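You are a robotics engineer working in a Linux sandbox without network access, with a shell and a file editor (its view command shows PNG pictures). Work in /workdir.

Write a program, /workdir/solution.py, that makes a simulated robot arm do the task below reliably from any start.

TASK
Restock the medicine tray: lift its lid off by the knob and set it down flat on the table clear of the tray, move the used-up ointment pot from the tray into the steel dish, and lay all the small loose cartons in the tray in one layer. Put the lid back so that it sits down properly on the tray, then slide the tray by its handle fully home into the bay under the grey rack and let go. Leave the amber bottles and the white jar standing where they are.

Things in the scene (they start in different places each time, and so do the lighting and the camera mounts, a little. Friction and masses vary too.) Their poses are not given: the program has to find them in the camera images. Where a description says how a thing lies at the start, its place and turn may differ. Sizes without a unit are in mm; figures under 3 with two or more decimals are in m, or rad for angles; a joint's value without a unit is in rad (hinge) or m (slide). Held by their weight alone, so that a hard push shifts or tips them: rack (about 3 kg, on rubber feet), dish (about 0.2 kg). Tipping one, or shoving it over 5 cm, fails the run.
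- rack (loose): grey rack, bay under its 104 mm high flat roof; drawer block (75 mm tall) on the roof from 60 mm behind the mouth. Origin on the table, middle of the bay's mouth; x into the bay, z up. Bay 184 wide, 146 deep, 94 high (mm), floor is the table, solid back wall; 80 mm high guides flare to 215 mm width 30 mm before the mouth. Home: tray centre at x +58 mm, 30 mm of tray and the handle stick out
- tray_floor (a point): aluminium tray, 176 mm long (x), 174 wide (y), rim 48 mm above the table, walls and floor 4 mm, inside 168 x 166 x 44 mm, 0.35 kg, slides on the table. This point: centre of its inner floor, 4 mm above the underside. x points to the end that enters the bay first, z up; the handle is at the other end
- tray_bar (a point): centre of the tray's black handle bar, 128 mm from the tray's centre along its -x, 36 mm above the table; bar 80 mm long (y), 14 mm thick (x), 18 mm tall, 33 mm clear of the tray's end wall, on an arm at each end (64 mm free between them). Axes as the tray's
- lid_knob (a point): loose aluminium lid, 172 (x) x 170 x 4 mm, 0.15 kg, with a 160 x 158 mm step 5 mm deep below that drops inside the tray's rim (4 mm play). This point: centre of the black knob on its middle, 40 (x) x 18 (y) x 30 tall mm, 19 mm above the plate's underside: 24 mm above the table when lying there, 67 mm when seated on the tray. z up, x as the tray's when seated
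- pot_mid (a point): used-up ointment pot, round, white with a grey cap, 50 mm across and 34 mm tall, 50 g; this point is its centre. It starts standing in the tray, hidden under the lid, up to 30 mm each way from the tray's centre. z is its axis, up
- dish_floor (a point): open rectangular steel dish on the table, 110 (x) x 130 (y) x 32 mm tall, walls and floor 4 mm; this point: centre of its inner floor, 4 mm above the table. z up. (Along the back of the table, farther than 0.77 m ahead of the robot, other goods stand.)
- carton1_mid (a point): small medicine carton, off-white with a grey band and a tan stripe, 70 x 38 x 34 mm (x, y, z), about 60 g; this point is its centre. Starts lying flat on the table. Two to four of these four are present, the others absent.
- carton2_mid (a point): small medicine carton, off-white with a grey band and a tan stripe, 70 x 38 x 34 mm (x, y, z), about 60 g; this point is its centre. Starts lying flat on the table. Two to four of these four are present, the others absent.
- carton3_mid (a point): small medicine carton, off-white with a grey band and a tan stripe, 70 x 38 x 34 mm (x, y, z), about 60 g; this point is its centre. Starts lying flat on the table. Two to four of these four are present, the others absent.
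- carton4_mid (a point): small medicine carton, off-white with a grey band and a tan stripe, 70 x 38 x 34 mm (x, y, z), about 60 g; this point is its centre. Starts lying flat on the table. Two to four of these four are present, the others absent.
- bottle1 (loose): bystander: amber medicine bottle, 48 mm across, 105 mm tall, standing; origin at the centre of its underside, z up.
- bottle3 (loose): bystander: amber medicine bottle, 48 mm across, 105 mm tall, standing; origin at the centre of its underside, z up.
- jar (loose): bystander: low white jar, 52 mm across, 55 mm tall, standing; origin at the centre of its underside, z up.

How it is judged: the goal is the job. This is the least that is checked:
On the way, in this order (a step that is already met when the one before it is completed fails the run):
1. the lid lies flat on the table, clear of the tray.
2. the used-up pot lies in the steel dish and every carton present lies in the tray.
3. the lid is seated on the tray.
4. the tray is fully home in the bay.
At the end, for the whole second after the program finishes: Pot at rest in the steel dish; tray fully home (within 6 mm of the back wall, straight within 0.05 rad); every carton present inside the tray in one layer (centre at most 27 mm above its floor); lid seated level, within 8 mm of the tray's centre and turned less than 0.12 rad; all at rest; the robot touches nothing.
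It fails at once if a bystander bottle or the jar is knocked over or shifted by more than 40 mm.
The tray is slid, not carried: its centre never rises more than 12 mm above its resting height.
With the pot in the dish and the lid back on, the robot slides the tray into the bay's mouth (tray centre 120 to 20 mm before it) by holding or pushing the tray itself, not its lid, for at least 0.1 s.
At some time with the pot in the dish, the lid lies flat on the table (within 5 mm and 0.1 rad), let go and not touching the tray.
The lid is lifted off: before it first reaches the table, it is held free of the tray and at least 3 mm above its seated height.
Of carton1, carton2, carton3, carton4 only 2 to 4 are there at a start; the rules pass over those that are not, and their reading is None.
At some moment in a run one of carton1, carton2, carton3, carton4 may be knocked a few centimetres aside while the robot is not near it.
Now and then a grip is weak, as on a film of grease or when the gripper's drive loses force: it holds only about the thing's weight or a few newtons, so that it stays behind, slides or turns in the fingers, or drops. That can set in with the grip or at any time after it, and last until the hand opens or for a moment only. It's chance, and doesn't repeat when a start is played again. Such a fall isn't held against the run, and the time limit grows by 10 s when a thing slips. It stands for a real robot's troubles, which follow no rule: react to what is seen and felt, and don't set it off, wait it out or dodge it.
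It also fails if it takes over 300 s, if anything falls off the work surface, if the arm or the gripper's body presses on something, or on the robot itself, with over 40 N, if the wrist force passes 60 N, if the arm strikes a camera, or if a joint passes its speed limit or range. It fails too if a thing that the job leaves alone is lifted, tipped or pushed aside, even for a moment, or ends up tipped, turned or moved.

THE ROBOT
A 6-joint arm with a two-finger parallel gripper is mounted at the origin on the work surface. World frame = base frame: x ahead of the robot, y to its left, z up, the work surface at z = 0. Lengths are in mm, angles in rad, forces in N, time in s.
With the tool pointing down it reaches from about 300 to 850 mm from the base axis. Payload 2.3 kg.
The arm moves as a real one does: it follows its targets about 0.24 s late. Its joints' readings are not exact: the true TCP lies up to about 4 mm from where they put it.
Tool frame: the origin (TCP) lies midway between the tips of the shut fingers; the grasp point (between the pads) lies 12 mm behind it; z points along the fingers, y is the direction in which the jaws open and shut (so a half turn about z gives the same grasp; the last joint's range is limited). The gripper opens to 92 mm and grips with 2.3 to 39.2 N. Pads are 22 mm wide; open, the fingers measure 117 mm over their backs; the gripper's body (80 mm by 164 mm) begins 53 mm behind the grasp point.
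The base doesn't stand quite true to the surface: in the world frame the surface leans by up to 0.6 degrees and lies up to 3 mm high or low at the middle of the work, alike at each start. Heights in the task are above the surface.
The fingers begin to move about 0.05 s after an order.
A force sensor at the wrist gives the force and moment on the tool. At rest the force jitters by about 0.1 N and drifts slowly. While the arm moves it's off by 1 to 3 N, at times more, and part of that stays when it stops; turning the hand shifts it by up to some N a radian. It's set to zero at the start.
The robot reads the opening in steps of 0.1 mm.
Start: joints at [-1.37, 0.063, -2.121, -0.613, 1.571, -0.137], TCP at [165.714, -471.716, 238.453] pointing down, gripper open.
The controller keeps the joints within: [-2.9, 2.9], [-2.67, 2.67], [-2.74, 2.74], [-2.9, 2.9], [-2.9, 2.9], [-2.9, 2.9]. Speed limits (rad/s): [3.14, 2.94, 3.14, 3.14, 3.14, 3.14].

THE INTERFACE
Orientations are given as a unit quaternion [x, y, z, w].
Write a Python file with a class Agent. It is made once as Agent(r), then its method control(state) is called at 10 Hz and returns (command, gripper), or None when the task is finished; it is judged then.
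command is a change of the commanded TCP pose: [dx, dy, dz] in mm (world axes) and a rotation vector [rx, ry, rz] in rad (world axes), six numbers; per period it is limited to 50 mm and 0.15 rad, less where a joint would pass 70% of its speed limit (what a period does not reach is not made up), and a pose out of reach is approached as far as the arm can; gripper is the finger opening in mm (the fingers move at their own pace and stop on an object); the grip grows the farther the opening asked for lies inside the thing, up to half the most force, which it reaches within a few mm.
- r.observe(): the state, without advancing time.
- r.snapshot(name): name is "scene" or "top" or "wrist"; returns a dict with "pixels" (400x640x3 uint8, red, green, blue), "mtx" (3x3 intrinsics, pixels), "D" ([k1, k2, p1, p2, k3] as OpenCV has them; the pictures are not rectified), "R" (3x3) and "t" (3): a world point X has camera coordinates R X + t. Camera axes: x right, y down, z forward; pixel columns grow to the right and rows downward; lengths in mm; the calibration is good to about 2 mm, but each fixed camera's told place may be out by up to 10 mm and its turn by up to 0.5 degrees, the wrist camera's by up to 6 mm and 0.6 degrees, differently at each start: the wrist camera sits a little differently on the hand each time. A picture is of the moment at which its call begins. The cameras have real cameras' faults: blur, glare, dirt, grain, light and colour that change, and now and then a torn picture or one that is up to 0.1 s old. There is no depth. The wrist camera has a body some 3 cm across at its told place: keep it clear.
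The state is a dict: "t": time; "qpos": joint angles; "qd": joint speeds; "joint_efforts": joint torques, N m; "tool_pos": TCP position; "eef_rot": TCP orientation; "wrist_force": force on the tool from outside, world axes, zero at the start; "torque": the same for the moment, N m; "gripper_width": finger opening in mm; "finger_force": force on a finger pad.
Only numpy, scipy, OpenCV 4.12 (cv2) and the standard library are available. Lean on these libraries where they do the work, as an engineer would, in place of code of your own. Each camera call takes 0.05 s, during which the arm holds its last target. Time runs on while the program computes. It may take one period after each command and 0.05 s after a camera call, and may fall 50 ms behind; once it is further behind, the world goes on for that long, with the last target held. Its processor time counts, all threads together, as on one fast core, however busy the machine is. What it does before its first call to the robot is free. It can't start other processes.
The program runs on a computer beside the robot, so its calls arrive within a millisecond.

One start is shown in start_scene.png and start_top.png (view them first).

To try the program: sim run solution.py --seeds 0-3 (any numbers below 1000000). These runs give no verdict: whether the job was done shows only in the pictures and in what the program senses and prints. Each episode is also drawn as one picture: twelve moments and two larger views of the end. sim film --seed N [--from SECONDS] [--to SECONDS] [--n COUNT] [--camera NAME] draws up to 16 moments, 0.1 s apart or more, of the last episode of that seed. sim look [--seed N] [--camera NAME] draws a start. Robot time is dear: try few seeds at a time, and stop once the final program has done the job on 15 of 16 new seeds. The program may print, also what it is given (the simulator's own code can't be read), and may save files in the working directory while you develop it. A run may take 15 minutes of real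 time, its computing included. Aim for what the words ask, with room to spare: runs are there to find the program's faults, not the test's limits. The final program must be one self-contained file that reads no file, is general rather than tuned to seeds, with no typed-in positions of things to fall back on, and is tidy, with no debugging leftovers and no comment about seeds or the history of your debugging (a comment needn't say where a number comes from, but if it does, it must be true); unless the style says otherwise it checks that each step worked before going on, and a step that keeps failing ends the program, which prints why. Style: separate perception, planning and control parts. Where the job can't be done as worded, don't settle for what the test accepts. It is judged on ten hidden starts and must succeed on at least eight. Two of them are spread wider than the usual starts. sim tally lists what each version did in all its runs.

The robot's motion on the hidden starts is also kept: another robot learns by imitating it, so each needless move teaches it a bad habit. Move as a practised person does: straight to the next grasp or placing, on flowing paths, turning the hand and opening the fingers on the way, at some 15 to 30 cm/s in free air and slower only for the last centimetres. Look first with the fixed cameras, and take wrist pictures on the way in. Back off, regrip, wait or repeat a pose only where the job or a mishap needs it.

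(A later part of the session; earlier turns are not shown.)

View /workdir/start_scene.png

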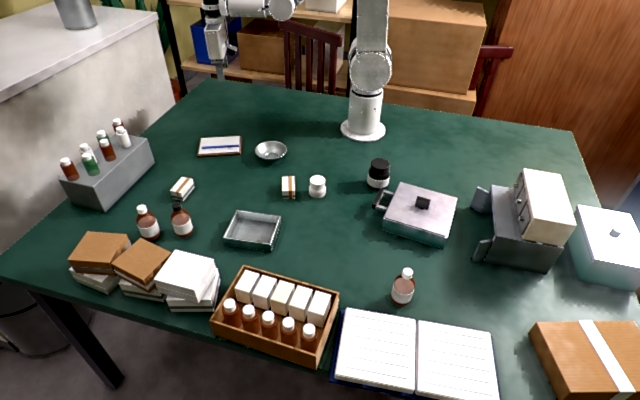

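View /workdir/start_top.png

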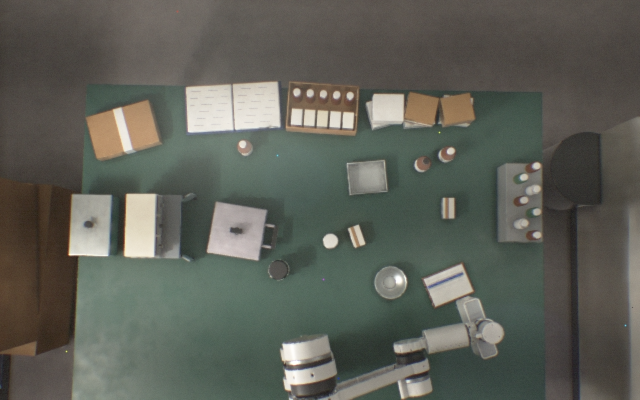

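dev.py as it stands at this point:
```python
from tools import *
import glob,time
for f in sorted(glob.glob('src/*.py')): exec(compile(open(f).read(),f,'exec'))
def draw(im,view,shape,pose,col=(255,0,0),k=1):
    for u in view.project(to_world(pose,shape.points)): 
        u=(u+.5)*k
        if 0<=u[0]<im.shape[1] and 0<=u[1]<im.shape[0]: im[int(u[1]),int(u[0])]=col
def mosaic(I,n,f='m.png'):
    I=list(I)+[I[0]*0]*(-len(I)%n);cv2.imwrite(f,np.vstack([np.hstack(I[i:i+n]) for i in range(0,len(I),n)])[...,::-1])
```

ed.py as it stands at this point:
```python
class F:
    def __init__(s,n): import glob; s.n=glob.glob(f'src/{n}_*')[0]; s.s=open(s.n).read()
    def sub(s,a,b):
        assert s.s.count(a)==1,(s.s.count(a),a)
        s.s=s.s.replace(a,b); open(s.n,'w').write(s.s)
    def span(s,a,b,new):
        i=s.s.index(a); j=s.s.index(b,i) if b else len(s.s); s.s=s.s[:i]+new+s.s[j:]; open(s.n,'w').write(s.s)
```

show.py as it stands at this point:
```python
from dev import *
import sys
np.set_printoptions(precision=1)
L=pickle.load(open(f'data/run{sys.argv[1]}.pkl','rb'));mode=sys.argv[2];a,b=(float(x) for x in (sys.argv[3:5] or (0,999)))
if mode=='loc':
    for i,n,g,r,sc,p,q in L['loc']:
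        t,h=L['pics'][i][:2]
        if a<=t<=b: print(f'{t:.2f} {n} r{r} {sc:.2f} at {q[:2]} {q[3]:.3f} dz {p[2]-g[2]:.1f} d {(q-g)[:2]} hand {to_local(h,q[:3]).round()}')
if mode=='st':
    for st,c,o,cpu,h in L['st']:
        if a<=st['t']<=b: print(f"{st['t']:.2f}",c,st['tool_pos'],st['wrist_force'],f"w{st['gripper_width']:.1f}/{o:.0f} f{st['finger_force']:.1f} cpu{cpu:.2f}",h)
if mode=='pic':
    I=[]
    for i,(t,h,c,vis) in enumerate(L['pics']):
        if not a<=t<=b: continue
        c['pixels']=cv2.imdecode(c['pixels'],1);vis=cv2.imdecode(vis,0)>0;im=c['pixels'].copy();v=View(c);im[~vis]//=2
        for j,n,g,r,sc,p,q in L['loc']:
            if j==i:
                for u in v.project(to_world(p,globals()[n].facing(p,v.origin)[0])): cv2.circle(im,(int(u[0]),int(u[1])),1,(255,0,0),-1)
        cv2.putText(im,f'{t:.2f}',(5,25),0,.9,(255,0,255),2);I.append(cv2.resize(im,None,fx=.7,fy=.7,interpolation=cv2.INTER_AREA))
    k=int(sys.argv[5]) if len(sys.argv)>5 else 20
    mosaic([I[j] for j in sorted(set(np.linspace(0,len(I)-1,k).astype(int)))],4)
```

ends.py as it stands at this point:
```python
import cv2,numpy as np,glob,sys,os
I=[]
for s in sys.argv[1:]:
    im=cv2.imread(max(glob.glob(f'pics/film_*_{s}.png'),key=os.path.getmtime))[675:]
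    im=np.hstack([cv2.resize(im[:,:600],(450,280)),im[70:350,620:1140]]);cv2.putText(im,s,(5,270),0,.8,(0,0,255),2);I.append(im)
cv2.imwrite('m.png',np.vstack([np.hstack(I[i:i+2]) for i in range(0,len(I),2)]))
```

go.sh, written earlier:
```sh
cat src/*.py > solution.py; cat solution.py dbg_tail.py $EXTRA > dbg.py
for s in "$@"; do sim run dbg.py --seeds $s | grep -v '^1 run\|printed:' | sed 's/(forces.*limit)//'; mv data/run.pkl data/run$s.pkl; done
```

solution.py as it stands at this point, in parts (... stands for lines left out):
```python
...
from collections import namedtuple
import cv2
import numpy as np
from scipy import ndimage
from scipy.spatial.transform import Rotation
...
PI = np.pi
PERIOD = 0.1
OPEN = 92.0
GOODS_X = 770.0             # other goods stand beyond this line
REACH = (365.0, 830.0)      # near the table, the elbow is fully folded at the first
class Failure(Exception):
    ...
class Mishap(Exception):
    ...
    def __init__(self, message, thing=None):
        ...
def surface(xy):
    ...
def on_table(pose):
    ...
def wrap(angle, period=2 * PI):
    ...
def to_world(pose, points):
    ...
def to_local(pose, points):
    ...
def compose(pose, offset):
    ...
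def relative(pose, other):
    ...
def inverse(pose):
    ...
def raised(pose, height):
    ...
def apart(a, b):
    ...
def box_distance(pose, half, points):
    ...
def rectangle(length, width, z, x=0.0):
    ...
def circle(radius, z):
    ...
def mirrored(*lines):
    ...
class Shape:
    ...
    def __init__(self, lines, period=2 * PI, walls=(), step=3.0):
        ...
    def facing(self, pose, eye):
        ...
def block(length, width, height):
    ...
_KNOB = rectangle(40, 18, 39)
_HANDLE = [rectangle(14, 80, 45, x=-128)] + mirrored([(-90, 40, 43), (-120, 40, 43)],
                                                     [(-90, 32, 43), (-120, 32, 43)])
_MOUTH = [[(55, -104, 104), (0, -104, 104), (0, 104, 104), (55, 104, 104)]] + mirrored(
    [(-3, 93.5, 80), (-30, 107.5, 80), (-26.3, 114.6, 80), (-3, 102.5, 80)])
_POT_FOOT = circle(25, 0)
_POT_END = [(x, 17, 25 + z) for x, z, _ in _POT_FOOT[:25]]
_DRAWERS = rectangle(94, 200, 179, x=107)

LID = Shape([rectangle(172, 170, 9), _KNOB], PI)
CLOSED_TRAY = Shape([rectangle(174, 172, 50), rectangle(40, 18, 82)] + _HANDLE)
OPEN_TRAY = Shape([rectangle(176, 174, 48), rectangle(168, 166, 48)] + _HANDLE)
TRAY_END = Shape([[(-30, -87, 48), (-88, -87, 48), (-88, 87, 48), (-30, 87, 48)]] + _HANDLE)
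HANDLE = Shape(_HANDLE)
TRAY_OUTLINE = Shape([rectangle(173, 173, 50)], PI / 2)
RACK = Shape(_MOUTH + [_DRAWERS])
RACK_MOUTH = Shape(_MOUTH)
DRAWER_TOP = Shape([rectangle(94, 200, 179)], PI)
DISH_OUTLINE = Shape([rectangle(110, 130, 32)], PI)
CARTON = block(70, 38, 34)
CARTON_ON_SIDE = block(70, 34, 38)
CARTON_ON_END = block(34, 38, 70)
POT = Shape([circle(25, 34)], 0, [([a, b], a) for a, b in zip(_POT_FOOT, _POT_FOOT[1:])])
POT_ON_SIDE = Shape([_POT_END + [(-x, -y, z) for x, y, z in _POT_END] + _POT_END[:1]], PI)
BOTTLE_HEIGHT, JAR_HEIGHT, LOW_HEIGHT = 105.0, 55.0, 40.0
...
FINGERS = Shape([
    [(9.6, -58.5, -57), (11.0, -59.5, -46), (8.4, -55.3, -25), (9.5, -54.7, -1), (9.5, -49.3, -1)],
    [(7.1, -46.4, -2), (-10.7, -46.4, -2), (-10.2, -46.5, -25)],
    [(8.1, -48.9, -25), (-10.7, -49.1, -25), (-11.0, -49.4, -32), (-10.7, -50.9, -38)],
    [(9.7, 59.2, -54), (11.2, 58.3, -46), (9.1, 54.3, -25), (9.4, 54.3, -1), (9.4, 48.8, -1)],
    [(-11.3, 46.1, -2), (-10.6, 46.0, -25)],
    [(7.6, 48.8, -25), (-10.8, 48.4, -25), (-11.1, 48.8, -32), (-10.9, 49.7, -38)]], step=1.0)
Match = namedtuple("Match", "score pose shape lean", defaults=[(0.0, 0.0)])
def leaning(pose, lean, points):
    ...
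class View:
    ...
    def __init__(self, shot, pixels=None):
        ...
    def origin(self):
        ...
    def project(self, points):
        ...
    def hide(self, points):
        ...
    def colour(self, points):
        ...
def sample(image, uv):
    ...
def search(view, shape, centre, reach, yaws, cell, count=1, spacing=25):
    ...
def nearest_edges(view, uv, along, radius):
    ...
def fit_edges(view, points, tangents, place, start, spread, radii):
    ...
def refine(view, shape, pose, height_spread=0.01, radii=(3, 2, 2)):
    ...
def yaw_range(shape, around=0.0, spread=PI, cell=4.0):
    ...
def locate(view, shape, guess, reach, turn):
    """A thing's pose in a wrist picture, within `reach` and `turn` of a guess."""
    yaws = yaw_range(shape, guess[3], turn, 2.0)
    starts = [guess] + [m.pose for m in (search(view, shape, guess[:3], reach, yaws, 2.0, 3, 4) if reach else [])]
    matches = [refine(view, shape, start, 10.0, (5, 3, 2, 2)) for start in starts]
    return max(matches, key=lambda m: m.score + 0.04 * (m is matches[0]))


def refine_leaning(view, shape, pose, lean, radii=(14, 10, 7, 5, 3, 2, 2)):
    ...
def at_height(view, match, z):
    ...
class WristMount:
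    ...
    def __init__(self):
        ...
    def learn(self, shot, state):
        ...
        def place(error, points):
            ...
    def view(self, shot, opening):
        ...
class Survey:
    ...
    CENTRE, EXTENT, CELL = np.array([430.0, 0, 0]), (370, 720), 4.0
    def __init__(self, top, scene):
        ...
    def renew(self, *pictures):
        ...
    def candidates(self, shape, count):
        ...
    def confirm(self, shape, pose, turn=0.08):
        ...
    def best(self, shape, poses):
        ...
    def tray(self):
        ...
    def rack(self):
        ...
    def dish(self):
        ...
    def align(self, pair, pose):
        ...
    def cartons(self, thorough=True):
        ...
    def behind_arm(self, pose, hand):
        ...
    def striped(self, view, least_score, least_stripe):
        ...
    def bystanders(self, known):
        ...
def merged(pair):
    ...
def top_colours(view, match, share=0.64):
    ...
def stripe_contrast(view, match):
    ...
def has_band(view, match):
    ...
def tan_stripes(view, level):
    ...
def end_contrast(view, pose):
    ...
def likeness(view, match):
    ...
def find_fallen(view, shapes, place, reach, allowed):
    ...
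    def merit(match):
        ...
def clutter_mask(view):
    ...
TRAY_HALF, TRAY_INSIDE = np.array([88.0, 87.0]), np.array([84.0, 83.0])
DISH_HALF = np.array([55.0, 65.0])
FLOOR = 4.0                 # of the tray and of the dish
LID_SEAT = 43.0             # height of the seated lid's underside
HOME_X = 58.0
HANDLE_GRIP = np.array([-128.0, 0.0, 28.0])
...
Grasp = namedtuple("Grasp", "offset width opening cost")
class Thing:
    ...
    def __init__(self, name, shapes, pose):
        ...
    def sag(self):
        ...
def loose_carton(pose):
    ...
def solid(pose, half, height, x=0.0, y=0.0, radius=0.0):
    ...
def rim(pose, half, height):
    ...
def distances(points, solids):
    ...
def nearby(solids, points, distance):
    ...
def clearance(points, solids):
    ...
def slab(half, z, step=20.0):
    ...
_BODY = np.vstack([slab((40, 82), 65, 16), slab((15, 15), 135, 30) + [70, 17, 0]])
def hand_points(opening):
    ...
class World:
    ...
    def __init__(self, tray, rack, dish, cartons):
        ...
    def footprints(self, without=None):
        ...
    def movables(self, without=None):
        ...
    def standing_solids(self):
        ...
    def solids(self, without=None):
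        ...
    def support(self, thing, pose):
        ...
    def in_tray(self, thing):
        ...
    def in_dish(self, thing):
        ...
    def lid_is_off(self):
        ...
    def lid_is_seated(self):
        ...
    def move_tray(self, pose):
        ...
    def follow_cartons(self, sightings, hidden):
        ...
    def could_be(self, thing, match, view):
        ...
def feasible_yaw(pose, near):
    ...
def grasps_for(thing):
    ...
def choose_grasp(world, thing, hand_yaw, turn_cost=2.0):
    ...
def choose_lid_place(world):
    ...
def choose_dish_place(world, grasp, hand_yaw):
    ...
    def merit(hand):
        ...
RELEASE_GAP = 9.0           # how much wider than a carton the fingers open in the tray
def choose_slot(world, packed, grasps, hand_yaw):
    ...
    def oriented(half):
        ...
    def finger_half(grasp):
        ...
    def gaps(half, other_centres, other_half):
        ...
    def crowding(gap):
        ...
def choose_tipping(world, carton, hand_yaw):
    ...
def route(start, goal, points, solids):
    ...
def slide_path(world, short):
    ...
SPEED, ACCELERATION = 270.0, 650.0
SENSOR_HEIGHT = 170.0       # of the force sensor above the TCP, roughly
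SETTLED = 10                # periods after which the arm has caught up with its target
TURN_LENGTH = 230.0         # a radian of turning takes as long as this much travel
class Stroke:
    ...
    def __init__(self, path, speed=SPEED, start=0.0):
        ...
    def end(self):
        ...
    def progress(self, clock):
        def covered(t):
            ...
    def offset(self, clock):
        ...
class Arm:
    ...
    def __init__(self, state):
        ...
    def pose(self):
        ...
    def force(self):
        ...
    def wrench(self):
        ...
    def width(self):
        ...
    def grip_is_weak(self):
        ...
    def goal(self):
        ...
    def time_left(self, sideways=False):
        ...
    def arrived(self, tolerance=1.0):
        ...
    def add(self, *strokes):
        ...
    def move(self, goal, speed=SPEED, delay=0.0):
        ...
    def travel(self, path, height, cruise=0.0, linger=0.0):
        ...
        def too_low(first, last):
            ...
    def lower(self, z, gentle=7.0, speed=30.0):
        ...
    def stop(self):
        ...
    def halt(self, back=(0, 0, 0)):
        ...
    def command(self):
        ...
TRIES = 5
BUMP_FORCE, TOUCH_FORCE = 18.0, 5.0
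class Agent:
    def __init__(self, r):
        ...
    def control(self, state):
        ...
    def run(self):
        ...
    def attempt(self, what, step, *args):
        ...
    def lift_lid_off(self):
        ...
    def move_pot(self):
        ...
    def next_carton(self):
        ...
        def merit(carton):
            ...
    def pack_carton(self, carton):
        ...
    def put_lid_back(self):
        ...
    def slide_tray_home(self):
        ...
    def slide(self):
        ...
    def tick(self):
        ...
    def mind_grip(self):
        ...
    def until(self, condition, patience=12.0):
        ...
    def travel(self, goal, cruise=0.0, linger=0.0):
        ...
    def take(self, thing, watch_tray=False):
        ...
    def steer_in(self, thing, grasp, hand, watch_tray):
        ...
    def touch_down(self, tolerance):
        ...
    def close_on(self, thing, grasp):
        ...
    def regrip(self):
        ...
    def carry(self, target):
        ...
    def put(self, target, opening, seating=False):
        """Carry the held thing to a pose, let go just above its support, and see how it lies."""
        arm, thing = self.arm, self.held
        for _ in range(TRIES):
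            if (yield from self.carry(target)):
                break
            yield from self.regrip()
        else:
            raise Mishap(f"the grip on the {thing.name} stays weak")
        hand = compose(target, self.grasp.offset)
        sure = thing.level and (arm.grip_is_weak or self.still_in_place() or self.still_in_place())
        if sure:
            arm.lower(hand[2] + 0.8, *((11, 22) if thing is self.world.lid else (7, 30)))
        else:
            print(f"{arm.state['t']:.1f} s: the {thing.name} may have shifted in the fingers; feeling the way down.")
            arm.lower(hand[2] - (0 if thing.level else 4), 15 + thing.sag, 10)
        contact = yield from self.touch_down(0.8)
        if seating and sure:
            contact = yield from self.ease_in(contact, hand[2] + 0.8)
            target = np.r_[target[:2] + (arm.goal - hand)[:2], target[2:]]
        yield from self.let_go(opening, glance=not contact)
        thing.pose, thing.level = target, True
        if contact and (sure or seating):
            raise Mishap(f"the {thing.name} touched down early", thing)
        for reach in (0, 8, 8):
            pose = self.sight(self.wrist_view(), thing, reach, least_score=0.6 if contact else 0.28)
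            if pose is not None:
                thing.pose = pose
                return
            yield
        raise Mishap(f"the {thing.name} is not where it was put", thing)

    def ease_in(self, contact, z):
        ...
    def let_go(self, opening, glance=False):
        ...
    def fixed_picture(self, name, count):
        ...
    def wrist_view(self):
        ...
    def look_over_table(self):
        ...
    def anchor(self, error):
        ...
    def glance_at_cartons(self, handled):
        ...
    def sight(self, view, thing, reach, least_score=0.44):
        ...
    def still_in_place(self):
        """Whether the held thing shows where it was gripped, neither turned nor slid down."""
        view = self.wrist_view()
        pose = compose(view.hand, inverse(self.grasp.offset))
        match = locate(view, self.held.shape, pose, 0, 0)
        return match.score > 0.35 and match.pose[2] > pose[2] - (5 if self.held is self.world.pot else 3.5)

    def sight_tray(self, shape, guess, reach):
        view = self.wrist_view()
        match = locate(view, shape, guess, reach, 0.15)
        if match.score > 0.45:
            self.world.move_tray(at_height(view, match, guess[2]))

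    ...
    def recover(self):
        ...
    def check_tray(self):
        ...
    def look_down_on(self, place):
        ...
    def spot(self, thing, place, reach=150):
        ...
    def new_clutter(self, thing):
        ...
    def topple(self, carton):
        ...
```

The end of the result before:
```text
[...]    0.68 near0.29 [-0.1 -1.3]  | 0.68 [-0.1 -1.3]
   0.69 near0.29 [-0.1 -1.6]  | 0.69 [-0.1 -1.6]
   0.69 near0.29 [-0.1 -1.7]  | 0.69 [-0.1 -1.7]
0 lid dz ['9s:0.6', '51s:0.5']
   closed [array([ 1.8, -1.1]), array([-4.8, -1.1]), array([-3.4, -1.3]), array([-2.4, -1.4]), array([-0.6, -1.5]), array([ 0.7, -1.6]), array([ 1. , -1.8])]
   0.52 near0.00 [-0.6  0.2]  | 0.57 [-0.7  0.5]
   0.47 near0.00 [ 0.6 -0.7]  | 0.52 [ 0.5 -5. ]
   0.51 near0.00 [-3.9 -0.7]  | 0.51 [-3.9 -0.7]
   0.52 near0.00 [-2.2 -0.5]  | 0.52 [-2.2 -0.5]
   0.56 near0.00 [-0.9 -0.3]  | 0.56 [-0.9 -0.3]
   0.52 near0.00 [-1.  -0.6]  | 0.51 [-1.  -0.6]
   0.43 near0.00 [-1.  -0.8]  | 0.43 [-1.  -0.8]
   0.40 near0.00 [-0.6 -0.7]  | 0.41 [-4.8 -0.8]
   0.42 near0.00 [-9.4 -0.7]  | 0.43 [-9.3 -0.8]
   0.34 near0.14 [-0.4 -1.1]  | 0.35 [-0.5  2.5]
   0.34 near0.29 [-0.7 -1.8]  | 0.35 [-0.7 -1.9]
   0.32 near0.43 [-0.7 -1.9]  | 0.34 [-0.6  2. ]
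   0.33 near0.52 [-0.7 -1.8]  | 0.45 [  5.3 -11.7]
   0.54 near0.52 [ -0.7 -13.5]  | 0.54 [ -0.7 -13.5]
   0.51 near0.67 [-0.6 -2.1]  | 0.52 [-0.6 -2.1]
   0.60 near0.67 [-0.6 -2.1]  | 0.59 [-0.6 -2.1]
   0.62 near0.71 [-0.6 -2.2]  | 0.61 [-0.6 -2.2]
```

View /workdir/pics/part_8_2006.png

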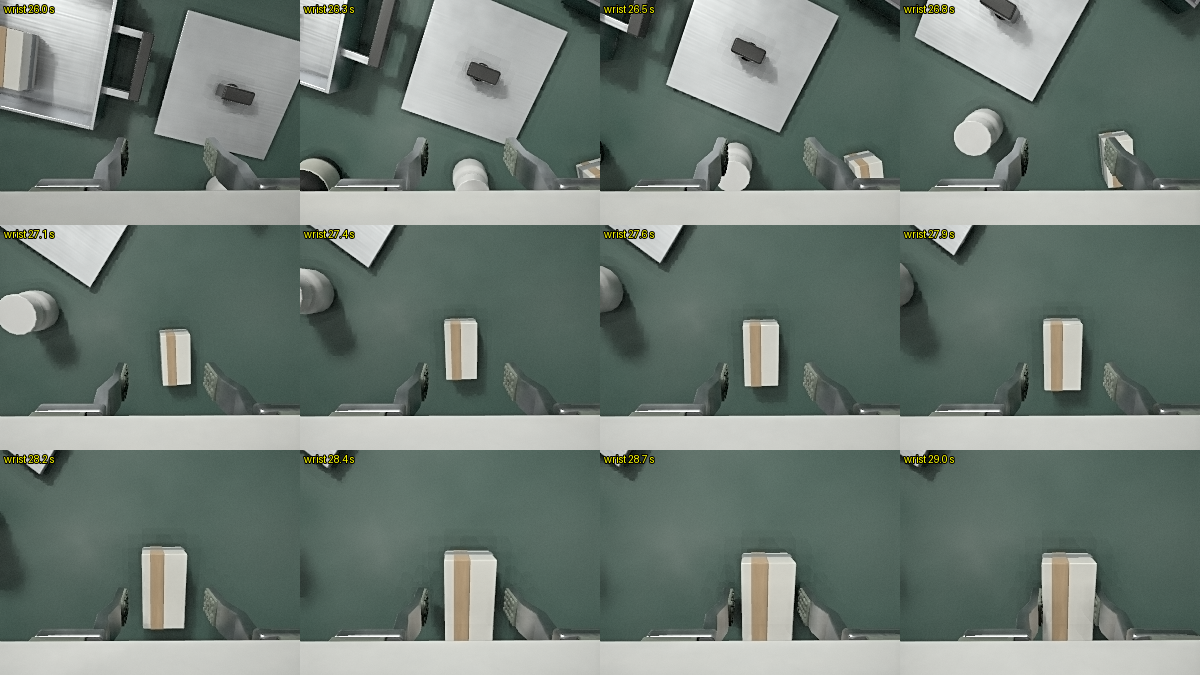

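```bash
cd /workdir && cat > zs3.py <<'E'
from dev import *
import dev,glob,os
np.set_printoptions(precision=1,suppress=True,linewidth=250)
OUTER=Shape([rectangle(176,174,48)]+dev._HANDLE)
def getview(L,i):
    t,h,c,vis=L['pics'][i];c=dict(c);c['pixels']=cv2.imdecode(c['pixels'],1);v=View(c);v.visible=(cv2.imdecode(vis,0)>0).astype('f4');return v
for f in sorted(glob.glob('data/run*.pkl'),key=os.path.getmtime)[::-1]:
    L=pickle.load(open(f,'rb'))
    R=[(i,g,sc,q,r) for i,n,g,r,sc,p,q in L['loc'] if n=='OPEN_TRAY']
    g=R[0][1]
    print(f[8:-4],'inhand',[to_local(a,p[:2]) for i,n,a,r,sc,p,q in L['loc'] if n=='LID' and r==0][:2],'end',[to_local(g,q[:2]) for i,n,a,r,sc,p,q in L['loc'] if n=='TRAY_END'][:1],
      'handle',[to_local(g,at_height(getview(L,i),locate(getview(L,i),HANDLE,q,8,0),g[2])[:2]) for i,n,a,r,sc,p,q in L['loc'] if n=='CLOSED_TRAY'][-2:])
    s='';s2=''
    for i,gg,sc,q,r in R[:14]:
        v=getview(L,i)
        m=locate(v,OUTER,gg,r,.03)
        b=refine(v,OUTER,m.pose,10.,(20,12,5,3,2))
        s+=f"{'*'*(r!=12)}{b.score:.2f}{to_local(g,at_height(v,b,g[2])[:2])} "
    print('    ',s)
E
python3 zs3.py
```

```text
2007 inhand [array([-0.8, -0.3]), array([-0.9, -1. ])] end [array([-1.9,  0.8])] handle [array([-3.6,  0.3]), array([ 0.8, -0.1])]
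     0.69[-6.6  0.8] 0.74[-3.9  3.8] 0.75[-3.9  0.9] 0.80[-2.1  1.4] 0.78[-1.8  1.2] 0.76[-1.6  1. ] 0.71[-1.9  0.4] 0.69[-1.4  0.9] 
2004 inhand [array([ 0.5, -0.5]), array([ 0.5, -0.4])] end [array([-0.5,  0.2])] handle [array([ 2.7, -1.8]), array([-3.7,  0.6])]
     0.59[-4.4  0.5] 0.62[ 2.1 -5.9] 0.62[-2.9  0.6] 0.70[-1.7  0.9] 0.71[-2.2  1.1] 0.71[-2.2  0.9] 0.70[-1.9  0.4] 
1001 inhand [array([ 1.3, -0.3]), array([-1.9, -0.9])] end [] handle []
     0.72[-2.   0.8] 0.78[0.4 0.7] 0.70[-0.2  0.7] 0.71[0.5 0.7] 0.73[7.5 0.7] 0.72[6.4 1.1] 0.67[5.6 1.1] *0.82[5.7 0.7] 
1 inhand [array([-0.2,  0.9]), array([-0.5, -0.6])] end [] handle []
     0.64[0.6 9.9] 0.69[0.8 9.4] 0.66[-5.3  1.5] 0.69[-3.5  1.8] 0.73[-1.8  2.3] 0.71[-1.9  2. ] 0.72[-1.7  2.2] 0.70[-2.5  1.2] 0.72[-2.1  1.6] 0.75[-1.5  1.8] 
22 inhand [array([-0.1, -0.2]), array([-0.1, -0.4])] end [array([3.6, 0.8])] handle [array([2.6, 0.2]), array([3.1, 0.7])]
     0.72[-4.1  0.5] 0.83[-2.6  0.3] 0.80[5.  0.2] 0.78[ 2.6 -0.1] 0.77[2. 0.] 0.76[1.5 0.4] *0.92[ 4.2 -0.1] *0.95[ 5.  -0.2] 
16 inhand [array([ 2. , -0.8]), array([ 1.9, -0.7])] end [array([ 5.1, -0.1])] handle [array([ 4.7, -1.6]), array([ 3.4, -1.2])]
     0.65[ 1.3 -0.5] 0.69[ 1.2 -0.3] 0.62[-4.  -0.3] 0.63[2.4 0.1] 0.71[ 3.2 -0. ] 0.72[ 3.2 -0.1] 0.72[ 3.1 -0.8] 0.73[ 3.2 -0.5] 0.75[ 3.4 -0.2] *0.89[3.9 0.3] 0.73[2.7 0. ] 0.62[ 1.6 -0.2] 0.69[ 1.  -0.3] 0.74[ 1.6 -0.3] 
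10 inhand [array([-0.5, -0.3]), array([-0.8, -0.3])] end [array([ 5.8, -3.6])] handle [array([ 8.5, -0.9]), array([ 5.7, -2.3])]
     0.65[ 2.1 -0.6] 0.72[ 2.9 -9. ] 0.68[ 3.7 -0.9] 0.72[ 5.1 -1. ] 0.72[ 4.7 -1.3] 0.71[ 4.2 -1.8] *0.89[ 4.7 -1. ] 0.73[ 3.6 -1.1] 0.68[ 2.2 -1.6] 0.74[ 2.2 -1.5] 0.74[ 2.5 -1.4] 0.80[ 4.1 -1.3] 0.83[ 3.2 -1.3] *0.91[ 4.5 -1. ] 
7 inhand [array([ 1.4, -0.8]), array([ 1.2, -0.6])] end [array([3.6, 1.1])] handle [array([4.8, 1. ]), array([2.2, 0.8])]
     0.68[-2.7  0. ] 0.72[-2.3  0.2] 0.68[-0.1  0.3] 0.73[1.4 0.6] 0.76[2.7 0.7] 0.76[2.6 0.7] *0.92[4.  2.6] 
9 inhand [array([-1. , -0.2]), array([-1.1, -0.3])] end [array([ -0.2, -10. ])] handle [array([ 3.2, -9.9]), array([-2.8, -7.6])]
     0.64[-4.  -6.7] 0.64[-3.6 -6.8] 0.55[-3.2 -7.6] 0.56[-2.8 -7.6] 0.73[-1.  -7.8] 0.70[-1.5 -8.5] 0.70[-1.6 -8.2] *0.88[-1.2 -7.3] 
12 inhand [array([1.5, 0.1]), array([ 1.4, -0.5])] end [array([-1.1, -1.9])] handle [array([ 1.4, -3.6]), array([ 1.6, -1.4])]
     0.55[-6.5  0.4] 0.57[-5.   0.4] 0.59[-3.9 -0.7] 0.70[-1.6 -0. ] 0.72[-1.  -0.3] 0.71[-1.2 -0.3] 0.71[-0.5 -0. ] 0.73[-0.4 -0.3] 0.74[-0.8 -0.6] 
11 inhand [array([ 1.5, -0.9]), array([ 2.7, -1. ])] end [array([2.3, 1.3])] handle [array([ 4.8, -0.2]), array([2.1, 1.5])]
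     0.70[-2.5 -0.1] 0.72[-2.3  0. ] 0.69[-1.1  0.2] 0.72[-0.4  0.8] 0.73[0.3 0.8] 0.71[0.4 0.6] 
6 inhand [array([-0.7,  0. ]), array([-0.7, -0.1])] end [array([-1. ,  0.1])] handle [array([1.1, 0.9]), array([-1.3,  1.5])]
     0.56[-2.4  7.4] 0.65[-4.1  0.6] 0.78[-2.2  0.5] 0.74[-2.2 -0.2] 0.72[-2.1 -0.3] 0.73[-2.1 -0.2] 0.74[-1.9 -0.6] 0.69[-1.6  0.1] 0.66[-1.5  0.3] 
3 inhand [array([-0.9, -0.1]), array([ 2. , -0.4])] end [array([ 2.3, -0.5])] handle [array([ 7.5, -0.1]), array([4.4, 0.2])]
     0.71[-2.9  0.3] 0.74[-2.9  0.2] 0.70[-0.2  0.6] 0.74[1.7 0.9] 0.75[2.2 0.5] 0.73[ 1.7 -0.4] 
2 inhand [array([ 1.8, -0.6]), array([ 2.1, -0.9])] end [array([-0.8,  0.3])] handle [array([-8.1,  1.3]), array([3.9, 0. ])]
     0.54[-2.   5.8] 0.78[-6.5  0.5] 0.69[-4.9  0.7] 0.73[-2.4  0.9] 0.74[-1.3 -0.2] 0.76[-2.1  0.8] 
8 inhand [array([ 0.1, -0.1]), array([-0.3, -0.1])] end [array([-0.6,  0.6])] handle [array([-2.6,  1.5]), array([-2.6,  1. ])]
     0.57[-6.2 -0.2] 0.67[-5.5  1.1] 0.57[-4.7  0.5] 0.69[-4.   0.5] 0.76[-2.   0.9] 0.79[-1.7  0.9] 0.79[-2.1  0.8] 
5 inhand [array([-2.4, -0.5]), array([-0.1,  1.1])] end [array([ 2., -1.])] handle [array([ 0.1, -1.5]), array([-0.6, -1.7])]
     0.39[-6.8 -6.6] 0.52[-5.9 -0.8] 0.60[-3.7 -0.6] 0.67[-1.3  0. ] 0.66[-1.  -0.4] 0.61[-1.3 -0.7] 0.66[-1.8 -1.6] 0.62[-1.4 -1.4] 0.62[-1.  -1.1] 0.58[-1.4 -1.5] 0.58[-1.2 -1.5] 0.58[-1.1 -1.6] 0.59[-1.1 -1.8] 0.60[-0.9 -1.7] 
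0 inhand [array([-0. , -0.3]), array([-0. , -0.2])] end [array([ 0.5, -1.8])] handle [array([-0.7, -0.8]), array([-0.2, -0.4])]
     0.62[-7.  -0.6] 0.69[-6.3 -0.5] 0.60[ 3.3 -8. ] 0.72[-2.2 -0.5] 0.74[-0.8 -0.2] 0.72[-1.  -0.6] 0.59[-1.1 -0.7] 0.53[-0.8 -0.5] 0.48[-0.4 -0.8] 0.43[-0.5 -0.7] 0.42[-0.7 -1.3] 0.53[ -0.7 -13.6] 0.61[ -0.7 -13.5] 0.72[ -0.7 -13.7]
```

```bash
cd /workdir && python3 - <<'E'
from ed import F
f=F('b')
f.sub("OPEN_TRAY = Shape([rectangle(176, 174, 48), rectangle(168, 166, 48)] + _HANDLE)","OPEN_TRAY = Shape([rectangle(176, 174, 48)] + _HANDLE)")
f.sub("""    return max(matches, key=lambda m: m.score + 0.04 * (m is matches[0]))
""","""    best = max(matches, key=lambda m: m.score + 0.04 * (m is matches[0]))
    if shape is OPEN_TRAY:      # the rim has two edges; a wider look finds the outer, stronger one
        return refine(view, shape, best.pose, 10.0, (20, 12, 5, 3, 2))
    return best
""")
f=F('e')
f.sub("        if contact and (sure or seating):\n","        if contact and (sure or seating) and not self.has_settled(thing):\n")
f.sub("    def sight_tray(self",'''    def has_settled(self, thing):
        """Whether a thing just let go shows right at its pose, down on its support."""
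        match = locate(self.wrist_view(), thing.shape, thing.pose, 0, 0)
        return match.score > 0.6 and apart(match.pose, thing.pose) < 3 and match.pose[2] < thing.pose[2] + 3.5

    def sight_tray(self''')
E
cat > f4.py <<'E'
_co4=Agent.close_on
def _c4(s,t,g):
    yield from _co4(s,t,g)
    if t is not s.world.tray: s.grasp=s.grasp._replace(offset=raised(s.grasp.offset,-3.2))
Agent.close_on=_c4
_hs=_A.has_settled
def _h(s,t):
    r=_hs(s,t);i,n,g,_,sc,p,q=_L['loc'][-1];print('settled',t.name,r,sc,p-g);return r
Agent.has_settled=_h
E
EXTRA=f4.py sh go.sh 2007; grep -c has_settled solution.py; python3 show.py 2007 loc 0 70 | grep " r0\|OPEN"
```

```text
seed 2007: ran (72.12 s, 0.77 s of it while the program computed)
  peaks : {'wrist_N': 11.78, 'joint_speed': 0.33}
    13.2 s, trying to move the pot to the dish: the pot slipped out of the fingers.
      spot pot True [550.77 271.31   3.95   0.  ] 0 True
    settled carton True 0.7947277335082538 [1.68 0.3  1.18 0.  ]
    settled carton True 0.7822474003913467 [ 1.19 -0.95  1.29  0.  ]
    MOVED False [ 530.58 -491.56    6.08   -1.42] [ 537.65 -560.36    6.71   -1.42]
    settled carton True 0.711431613235672 [ 2.82  0.99  3.23 -0.  ]
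    settled carton True 0.7605257942892035 [ 0.98 -0.32  1.5  -0.01]
    settled lid True 0.8773614537399569 [ 0.4   1.56  2.9  -0.  ]
    Done: the tray is restocked and home.
    packed [array([-37.83,  36.48,  -1.57]), array([33.72, 36.61, -3.14]), array([ 34.75, -35.32,   1.57]), array([-37.49, -41.31,   3.14])] lid [-1.81  0.93 43.    0.  ] tray [57.39  1.17 -0.46  0.  ]
seed 2007 drawn, picture: /workdir/pics/film_75_2007.png
2
7.46 LID r0 0.88 at [427.6 293.3] 1.253 dz -2.6 d [-0.2 -0.1] hand [ -0.   0. -15.]
9.21 LID r0 0.91 at [353.4 311.5] 1.151 dz 1.2 d [ 0.2 -2.4] hand [ -2.  -1. -16.]
10.46 OPEN_TRAY r12 0.75 at [575.  250.5] 1.441 dz 5.0 d [ 4.6 -3.4] hand [  15.  -89. -127.]
10.61 OPEN_TRAY r12 0.75 at [566.  249.8] 1.442 dz 8.7 d [-4.3 -4. ] hand [   3.  -45. -127.]
10.76 OPEN_TRAY r12 0.73 at [568.7 248.6] 1.443 dz 10.3 d [-1.7 -5.3] hand [  -1.  -24. -126.]
10.91 OPEN_TRAY r12 0.80 at [568.3 251. ] 1.448 dz 3.9 d [-2.  -2.8] hand [  -2.   -9. -120.]
11.06 OPEN_TRAY r12 0.79 at [568.7 251.5] 1.450 dz 2.2 d [-1.6 -2.4] hand [  -3.   -4. -106.]
11.21 OPEN_TRAY r12 0.76 at [569.4 251.3] 1.452 dz 2.8 d [-0.9 -2.6] hand [ -4.  -7. -91.]
11.36 OPEN_TRAY r12 0.55 at [568.9 251.7] 1.447 dz 2.8 d [-1.4 -2.2] hand [ -7. -17. -78.]
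11.51 OPEN_TRAY r12 0.57 at [568.  252.4] 1.444 dz 2.4 d [-2.4 -1.4] hand [-11. -25. -73.]
15.02 OPEN_TRAY r15 0.91 at [569.3 251.6] 1.448 dz 2.8 d [ 0.4 -0.1] hand [  15.   -0. -200.]
15.47 OPEN_TRAY r12 0.62 at [569.4 251.8] 1.447 dz 4.1 d [0.1 0.2] hand [   8.   -6. -190.]
15.62 OPEN_TRAY r12 0.67 at [569.5 251.8] 1.446 dz 3.9 d [0.2 0.2] hand [   3.  -17. -169.]
15.77 OPEN_TRAY r12 0.82 at [568.9 251.8] 1.449 dz 2.7 d [-0.4  0.2] hand [  -0.  -23. -151.]
15.92 OPEN_TRAY r12 0.77 at [568.8 251.8] 1.450 dz 2.0 d [-0.5  0.2] hand [  -1.  -25. -135.]
16.07 OPEN_TRAY r12 0.75 at [568.7 251.8] 1.450 dz 1.9 d [-0.6  0.2] hand [  -1.  -26. -119.]
16.22 OPEN_TRAY r12 0.72 at [568.6 251.7] 1.451 dz 1.8 d [-0.7  0.1] hand [  -1.  -26. -103.]
19.32 POT r0 0.88 at [618.3 -94.5] -0.235 dz -3.2 d [0.8 1.3] hand [ 1.  1. -9.]
21.12 POT r0 0.74 at [ 638.6 -218.7] -0.314 dz -0.8 d [-0.3 -0.3] hand [ -1.   0. -10.]
26.47 CARTON r0 0.81 at [523.9 103.5] -0.109 dz -2.3 d [1.7 0.4] hand [ 1. -8. -9.]
28.12 CARTON r0 0.79 at [529.7 220.6] -0.117 dz 1.2 d [1.  0.2] hand [ -0.   0. -12.]
28.17 CARTON r0 0.80 at [529.7 220.7] -0.119 dz 1.6 d [1.  0.3] hand [ -0.   0. -12.]
33.77 CARTON r0 0.74 at [511.9 174.7] -1.498 dz -1.9 d [ 0.3 -2.3] hand [ 1.  0. -9.]
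35.52 CARTON r0 0.78 at [538.4 291.6] -1.690 dz 1.3 d [ 1.1 -0.2] hand [ -1.   1. -12.]
35.57 CARTON r0 0.79 at [538.4 291.7] -1.691 dz 1.1 d [ 1.1 -0.1] hand [ -1.   1. -12.]
43.32 CARTON r0 0.59 at [574.8 181.1] -3.653 dz -2.6 d [ 1.4 -0.9] hand [ 2. -0. -9.]
44.97 CARTON r0 0.71 at [609.8 283.9] 3.017 dz 3.2 d [1.1 0.7] hand [  1.   1. -12.]
45.02 CARTON r0 0.74 at [609.9 283.9] 3.020 dz 2.9 d [1.1 0.7] hand [  1.   1. -12.]
53.67 CARTON r0 0.75 at [596.4 104.9] -1.663 dz -0.8 d [-0.  -1.7] hand [ 1.  0. -9.]
55.32 CARTON r0 0.76 at [606.9 211.5] -1.698 dz 1.5 d [0.9 0.5] hand [ -1.   0. -12.]
55.37 CARTON r0 0.78 at [606.9 211.4] -1.696 dz 1.3 d [0.8 0.4] hand [ -1.   0. -12.]
61.12 LID r0 0.87 at [449.6 287.9] 1.288 dz -2.0 d [0.8 0.9] hand [  1.  -1. -15.]
62.57 LID r0 0.88 at [569.6 252.1] 1.450 dz 2.9 d [0.6 0.3] hand [ -0.  -0. -17.]
62.62 LID r0 0.88 at [569.4 252.1] 1.450 dz 3.0 d [0.4 0.2] hand [  0.  -0. -18.]
```

```bash
cd /workdir && python3 - <<'E'
from ed import F
f=F('e')
f.sub("""        match = locate(self.wrist_view(), thing.shape, thing.pose, 0, 0)
        return match.score > 0.6 and apart(match.pose, thing.pose) < 3 and match.pose[2] < thing.pose[2] + 3.5
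""","""        view, pose = self.wrist_view(), thing.pose
        match = locate(view, thing.shape, pose, 0, 0)
        return match.score > 0.6 and match.pose[2] < pose[2] + 3.5 and apart(at_height(view, match, pose[2]), pose) < 3
""")
E
cat src/*.py > solution.py; awk 'length>120' solution.py; md5sum solution.py; sim run solution.py --seeds 3000-3007 | sed 's/(forces.*limit)//'; python3 ends.py 3000 3001 3002 3003 3004 3005 3006 3007
```

View /workdir/m.png

```text
7d075871ae5d5ecbbd0abe1a3ed49bb3  solution.py
seed 3000: ran (68.45 s, 1.05 s of it while the program computed)
  peaks : {'wrist_N': 14.03, 'joint_speed': 0.47}
  printed:
    Done: the tray is restocked and home.
seed 3001: ran (65.16 s, 0.66 s of it while the program computed)
  peaks : {'wrist_N': 13.14, 'joint_speed': 0.46}
  printed:
    19.8 s: the grip on the carton is failing; gripping it again.
    29.0 s: the grip on the carton is failing; gripping it again.
    Done: the tray is restocked and home.
seed 3002: ran (51.32 s, 0.67 s of it while the program computed)
  peaks : {'wrist_N': 12.06, 'joint_speed': 0.48}
  printed:
    12.5 s: the grip on the pot is failing; gripping it again.
    38.4 s: the lid has caught on the rim; easing it in.
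    39.6 s: the lid has caught on the rim; easing it in.
    40.8 s: the lid has caught on the rim; easing it in.
    Done: the tray is restocked and home.
seed 3003: ran (45.57 s, 0.62 s of it while the program computed)
  peaks : {'wrist_N': 10.65, 'joint_speed': 0.39}
  printed:
    Done: the tray is restocked and home.
seed 3004: ran (57.65 s, 0.65 s of it while the program computed)
  peaks : {'wrist_N': 13.67, 'joint_speed': 0.56}
  printed:
    Done: the tray is restocked and home.
seed 3005: ran (73.16 s, 1.26 s of it while the program computed)
  peaks : {'wrist_N': 20.39, 'joint_speed': 0.41}
  printed:
    30.2 s, trying to pack a carton: the carton touched down early.
    Done: the tray is restocked and home.
seed 3006: ran (67.56 s, 0.91 s of it while the program computed)
  peaks : {'wrist_N': 44.21, 'joint_speed': 0.49}
  printed:
    47.8 s, trying to pack a carton: the carton touched down early.
    Done: the tray is restocked and home.
seed 3007: ran (45.76 s, 0.71 s of it while the program computed)
  peaks : {'wrist_N': 11.1, 'joint_speed': 0.33}
  printed:
    Done: the tray is restocked and home.
seed 3000 drawn, picture: /workdir/pics/film_83_3000.png
seed 3001 drawn, picture: /workdir/pics/film_83_3001.png
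seed 3002 drawn, picture: /workdir/pics/film_83_3002.png
seed 3003 drawn, picture: /workdir/pics/film_83_3003.png
seed 3004 drawn, picture: /workdir/pics/film_83_3004.png
seed 3005 drawn, picture: /workdir/pics/film_83_3005.png
seed 3006 drawn, picture: /workdir/pics/film_83_3006.png
seed 3007 drawn, picture: /workdir/pics/film_83_3007.png
8 run
```

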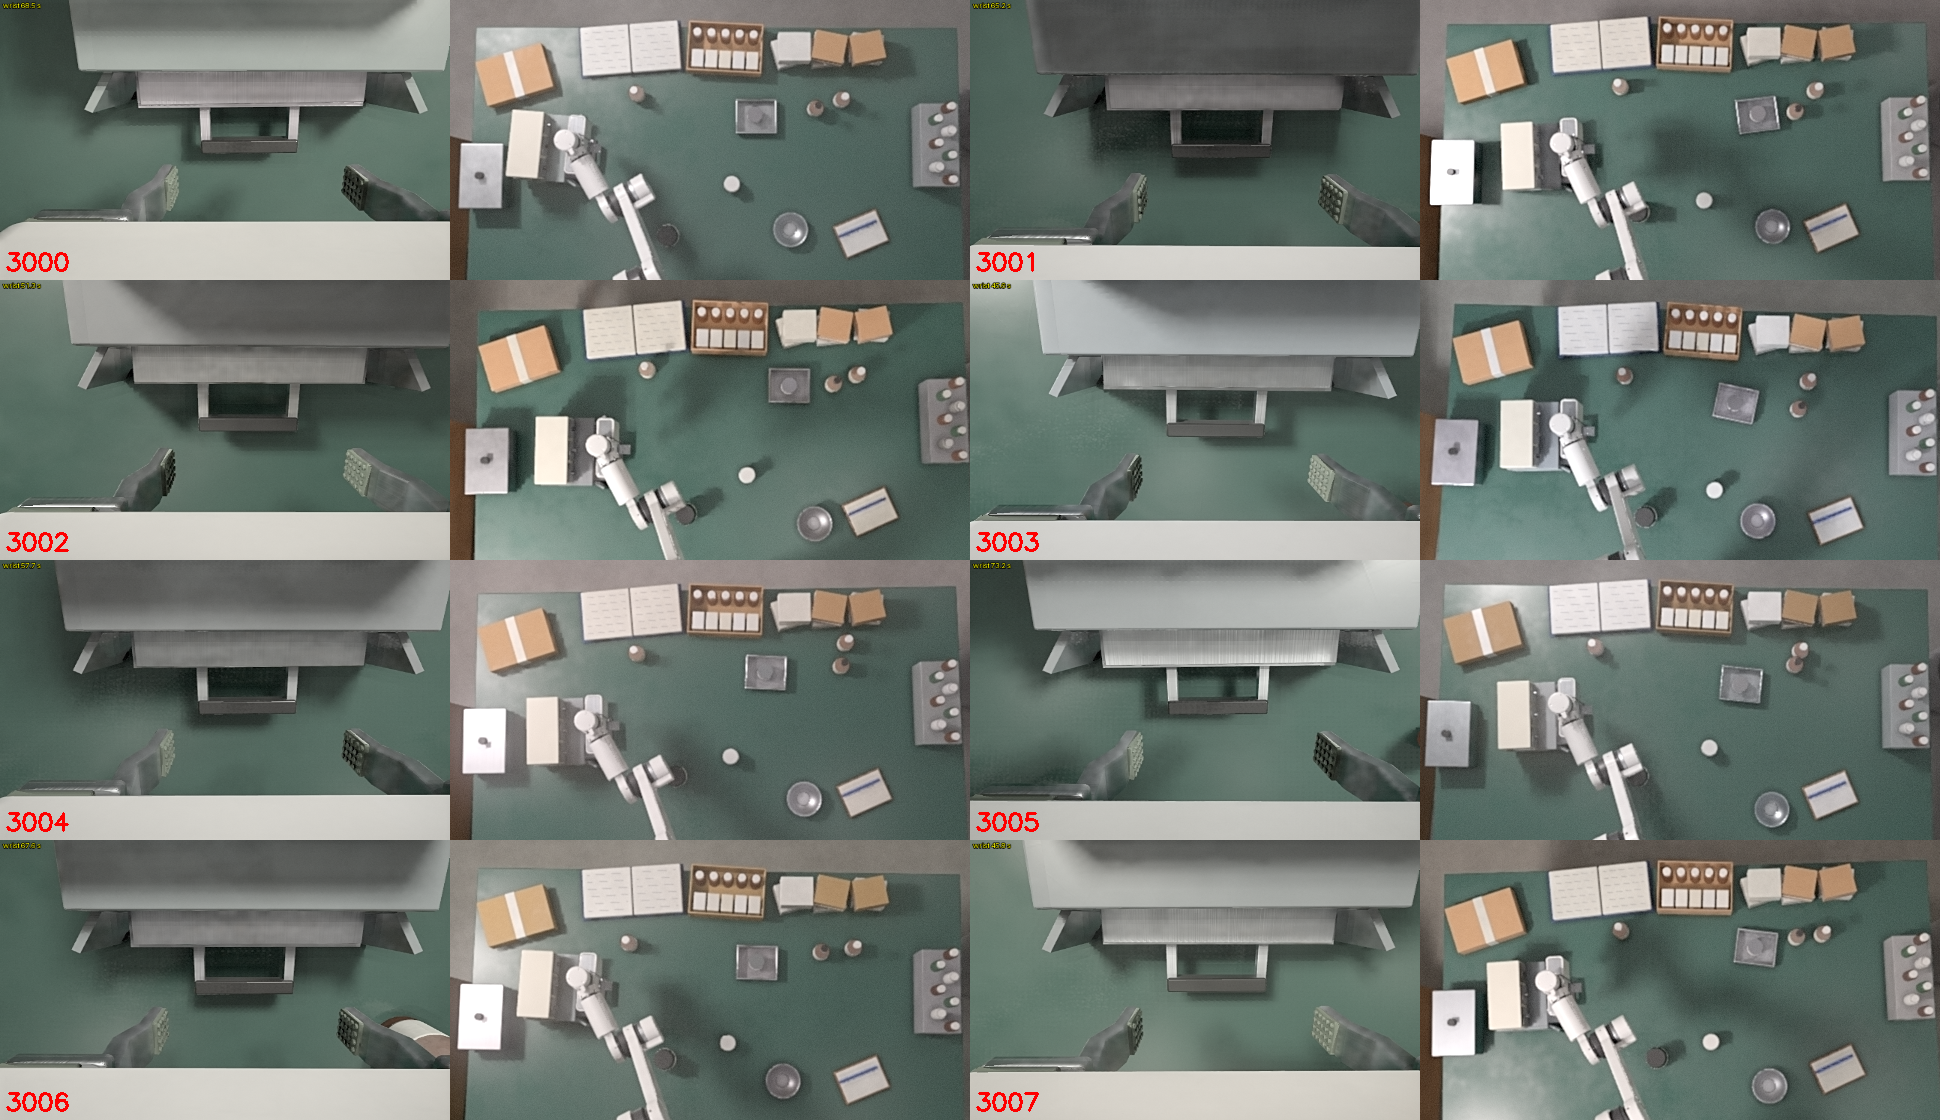

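```bash
cd /workdir && a=$(sim film --seed 3002 --from 35.5 --to 43 --n 16 --camera wrist | cut -d' ' -f2); b=$(sim film --seed 3005 --from 26 --to 32 --n 16 --camera wrist| cut -d' ' -f2); c=$(sim film --seed 3006 --from 43.5 --to 49.5 --n 16 --camera wrist| cut -d' ' -f2); cp $a a.png; cp $b b.png; cp $c c.png
```

View /workdir/a.png

View /workdir/b.png

View /workdir/c.png

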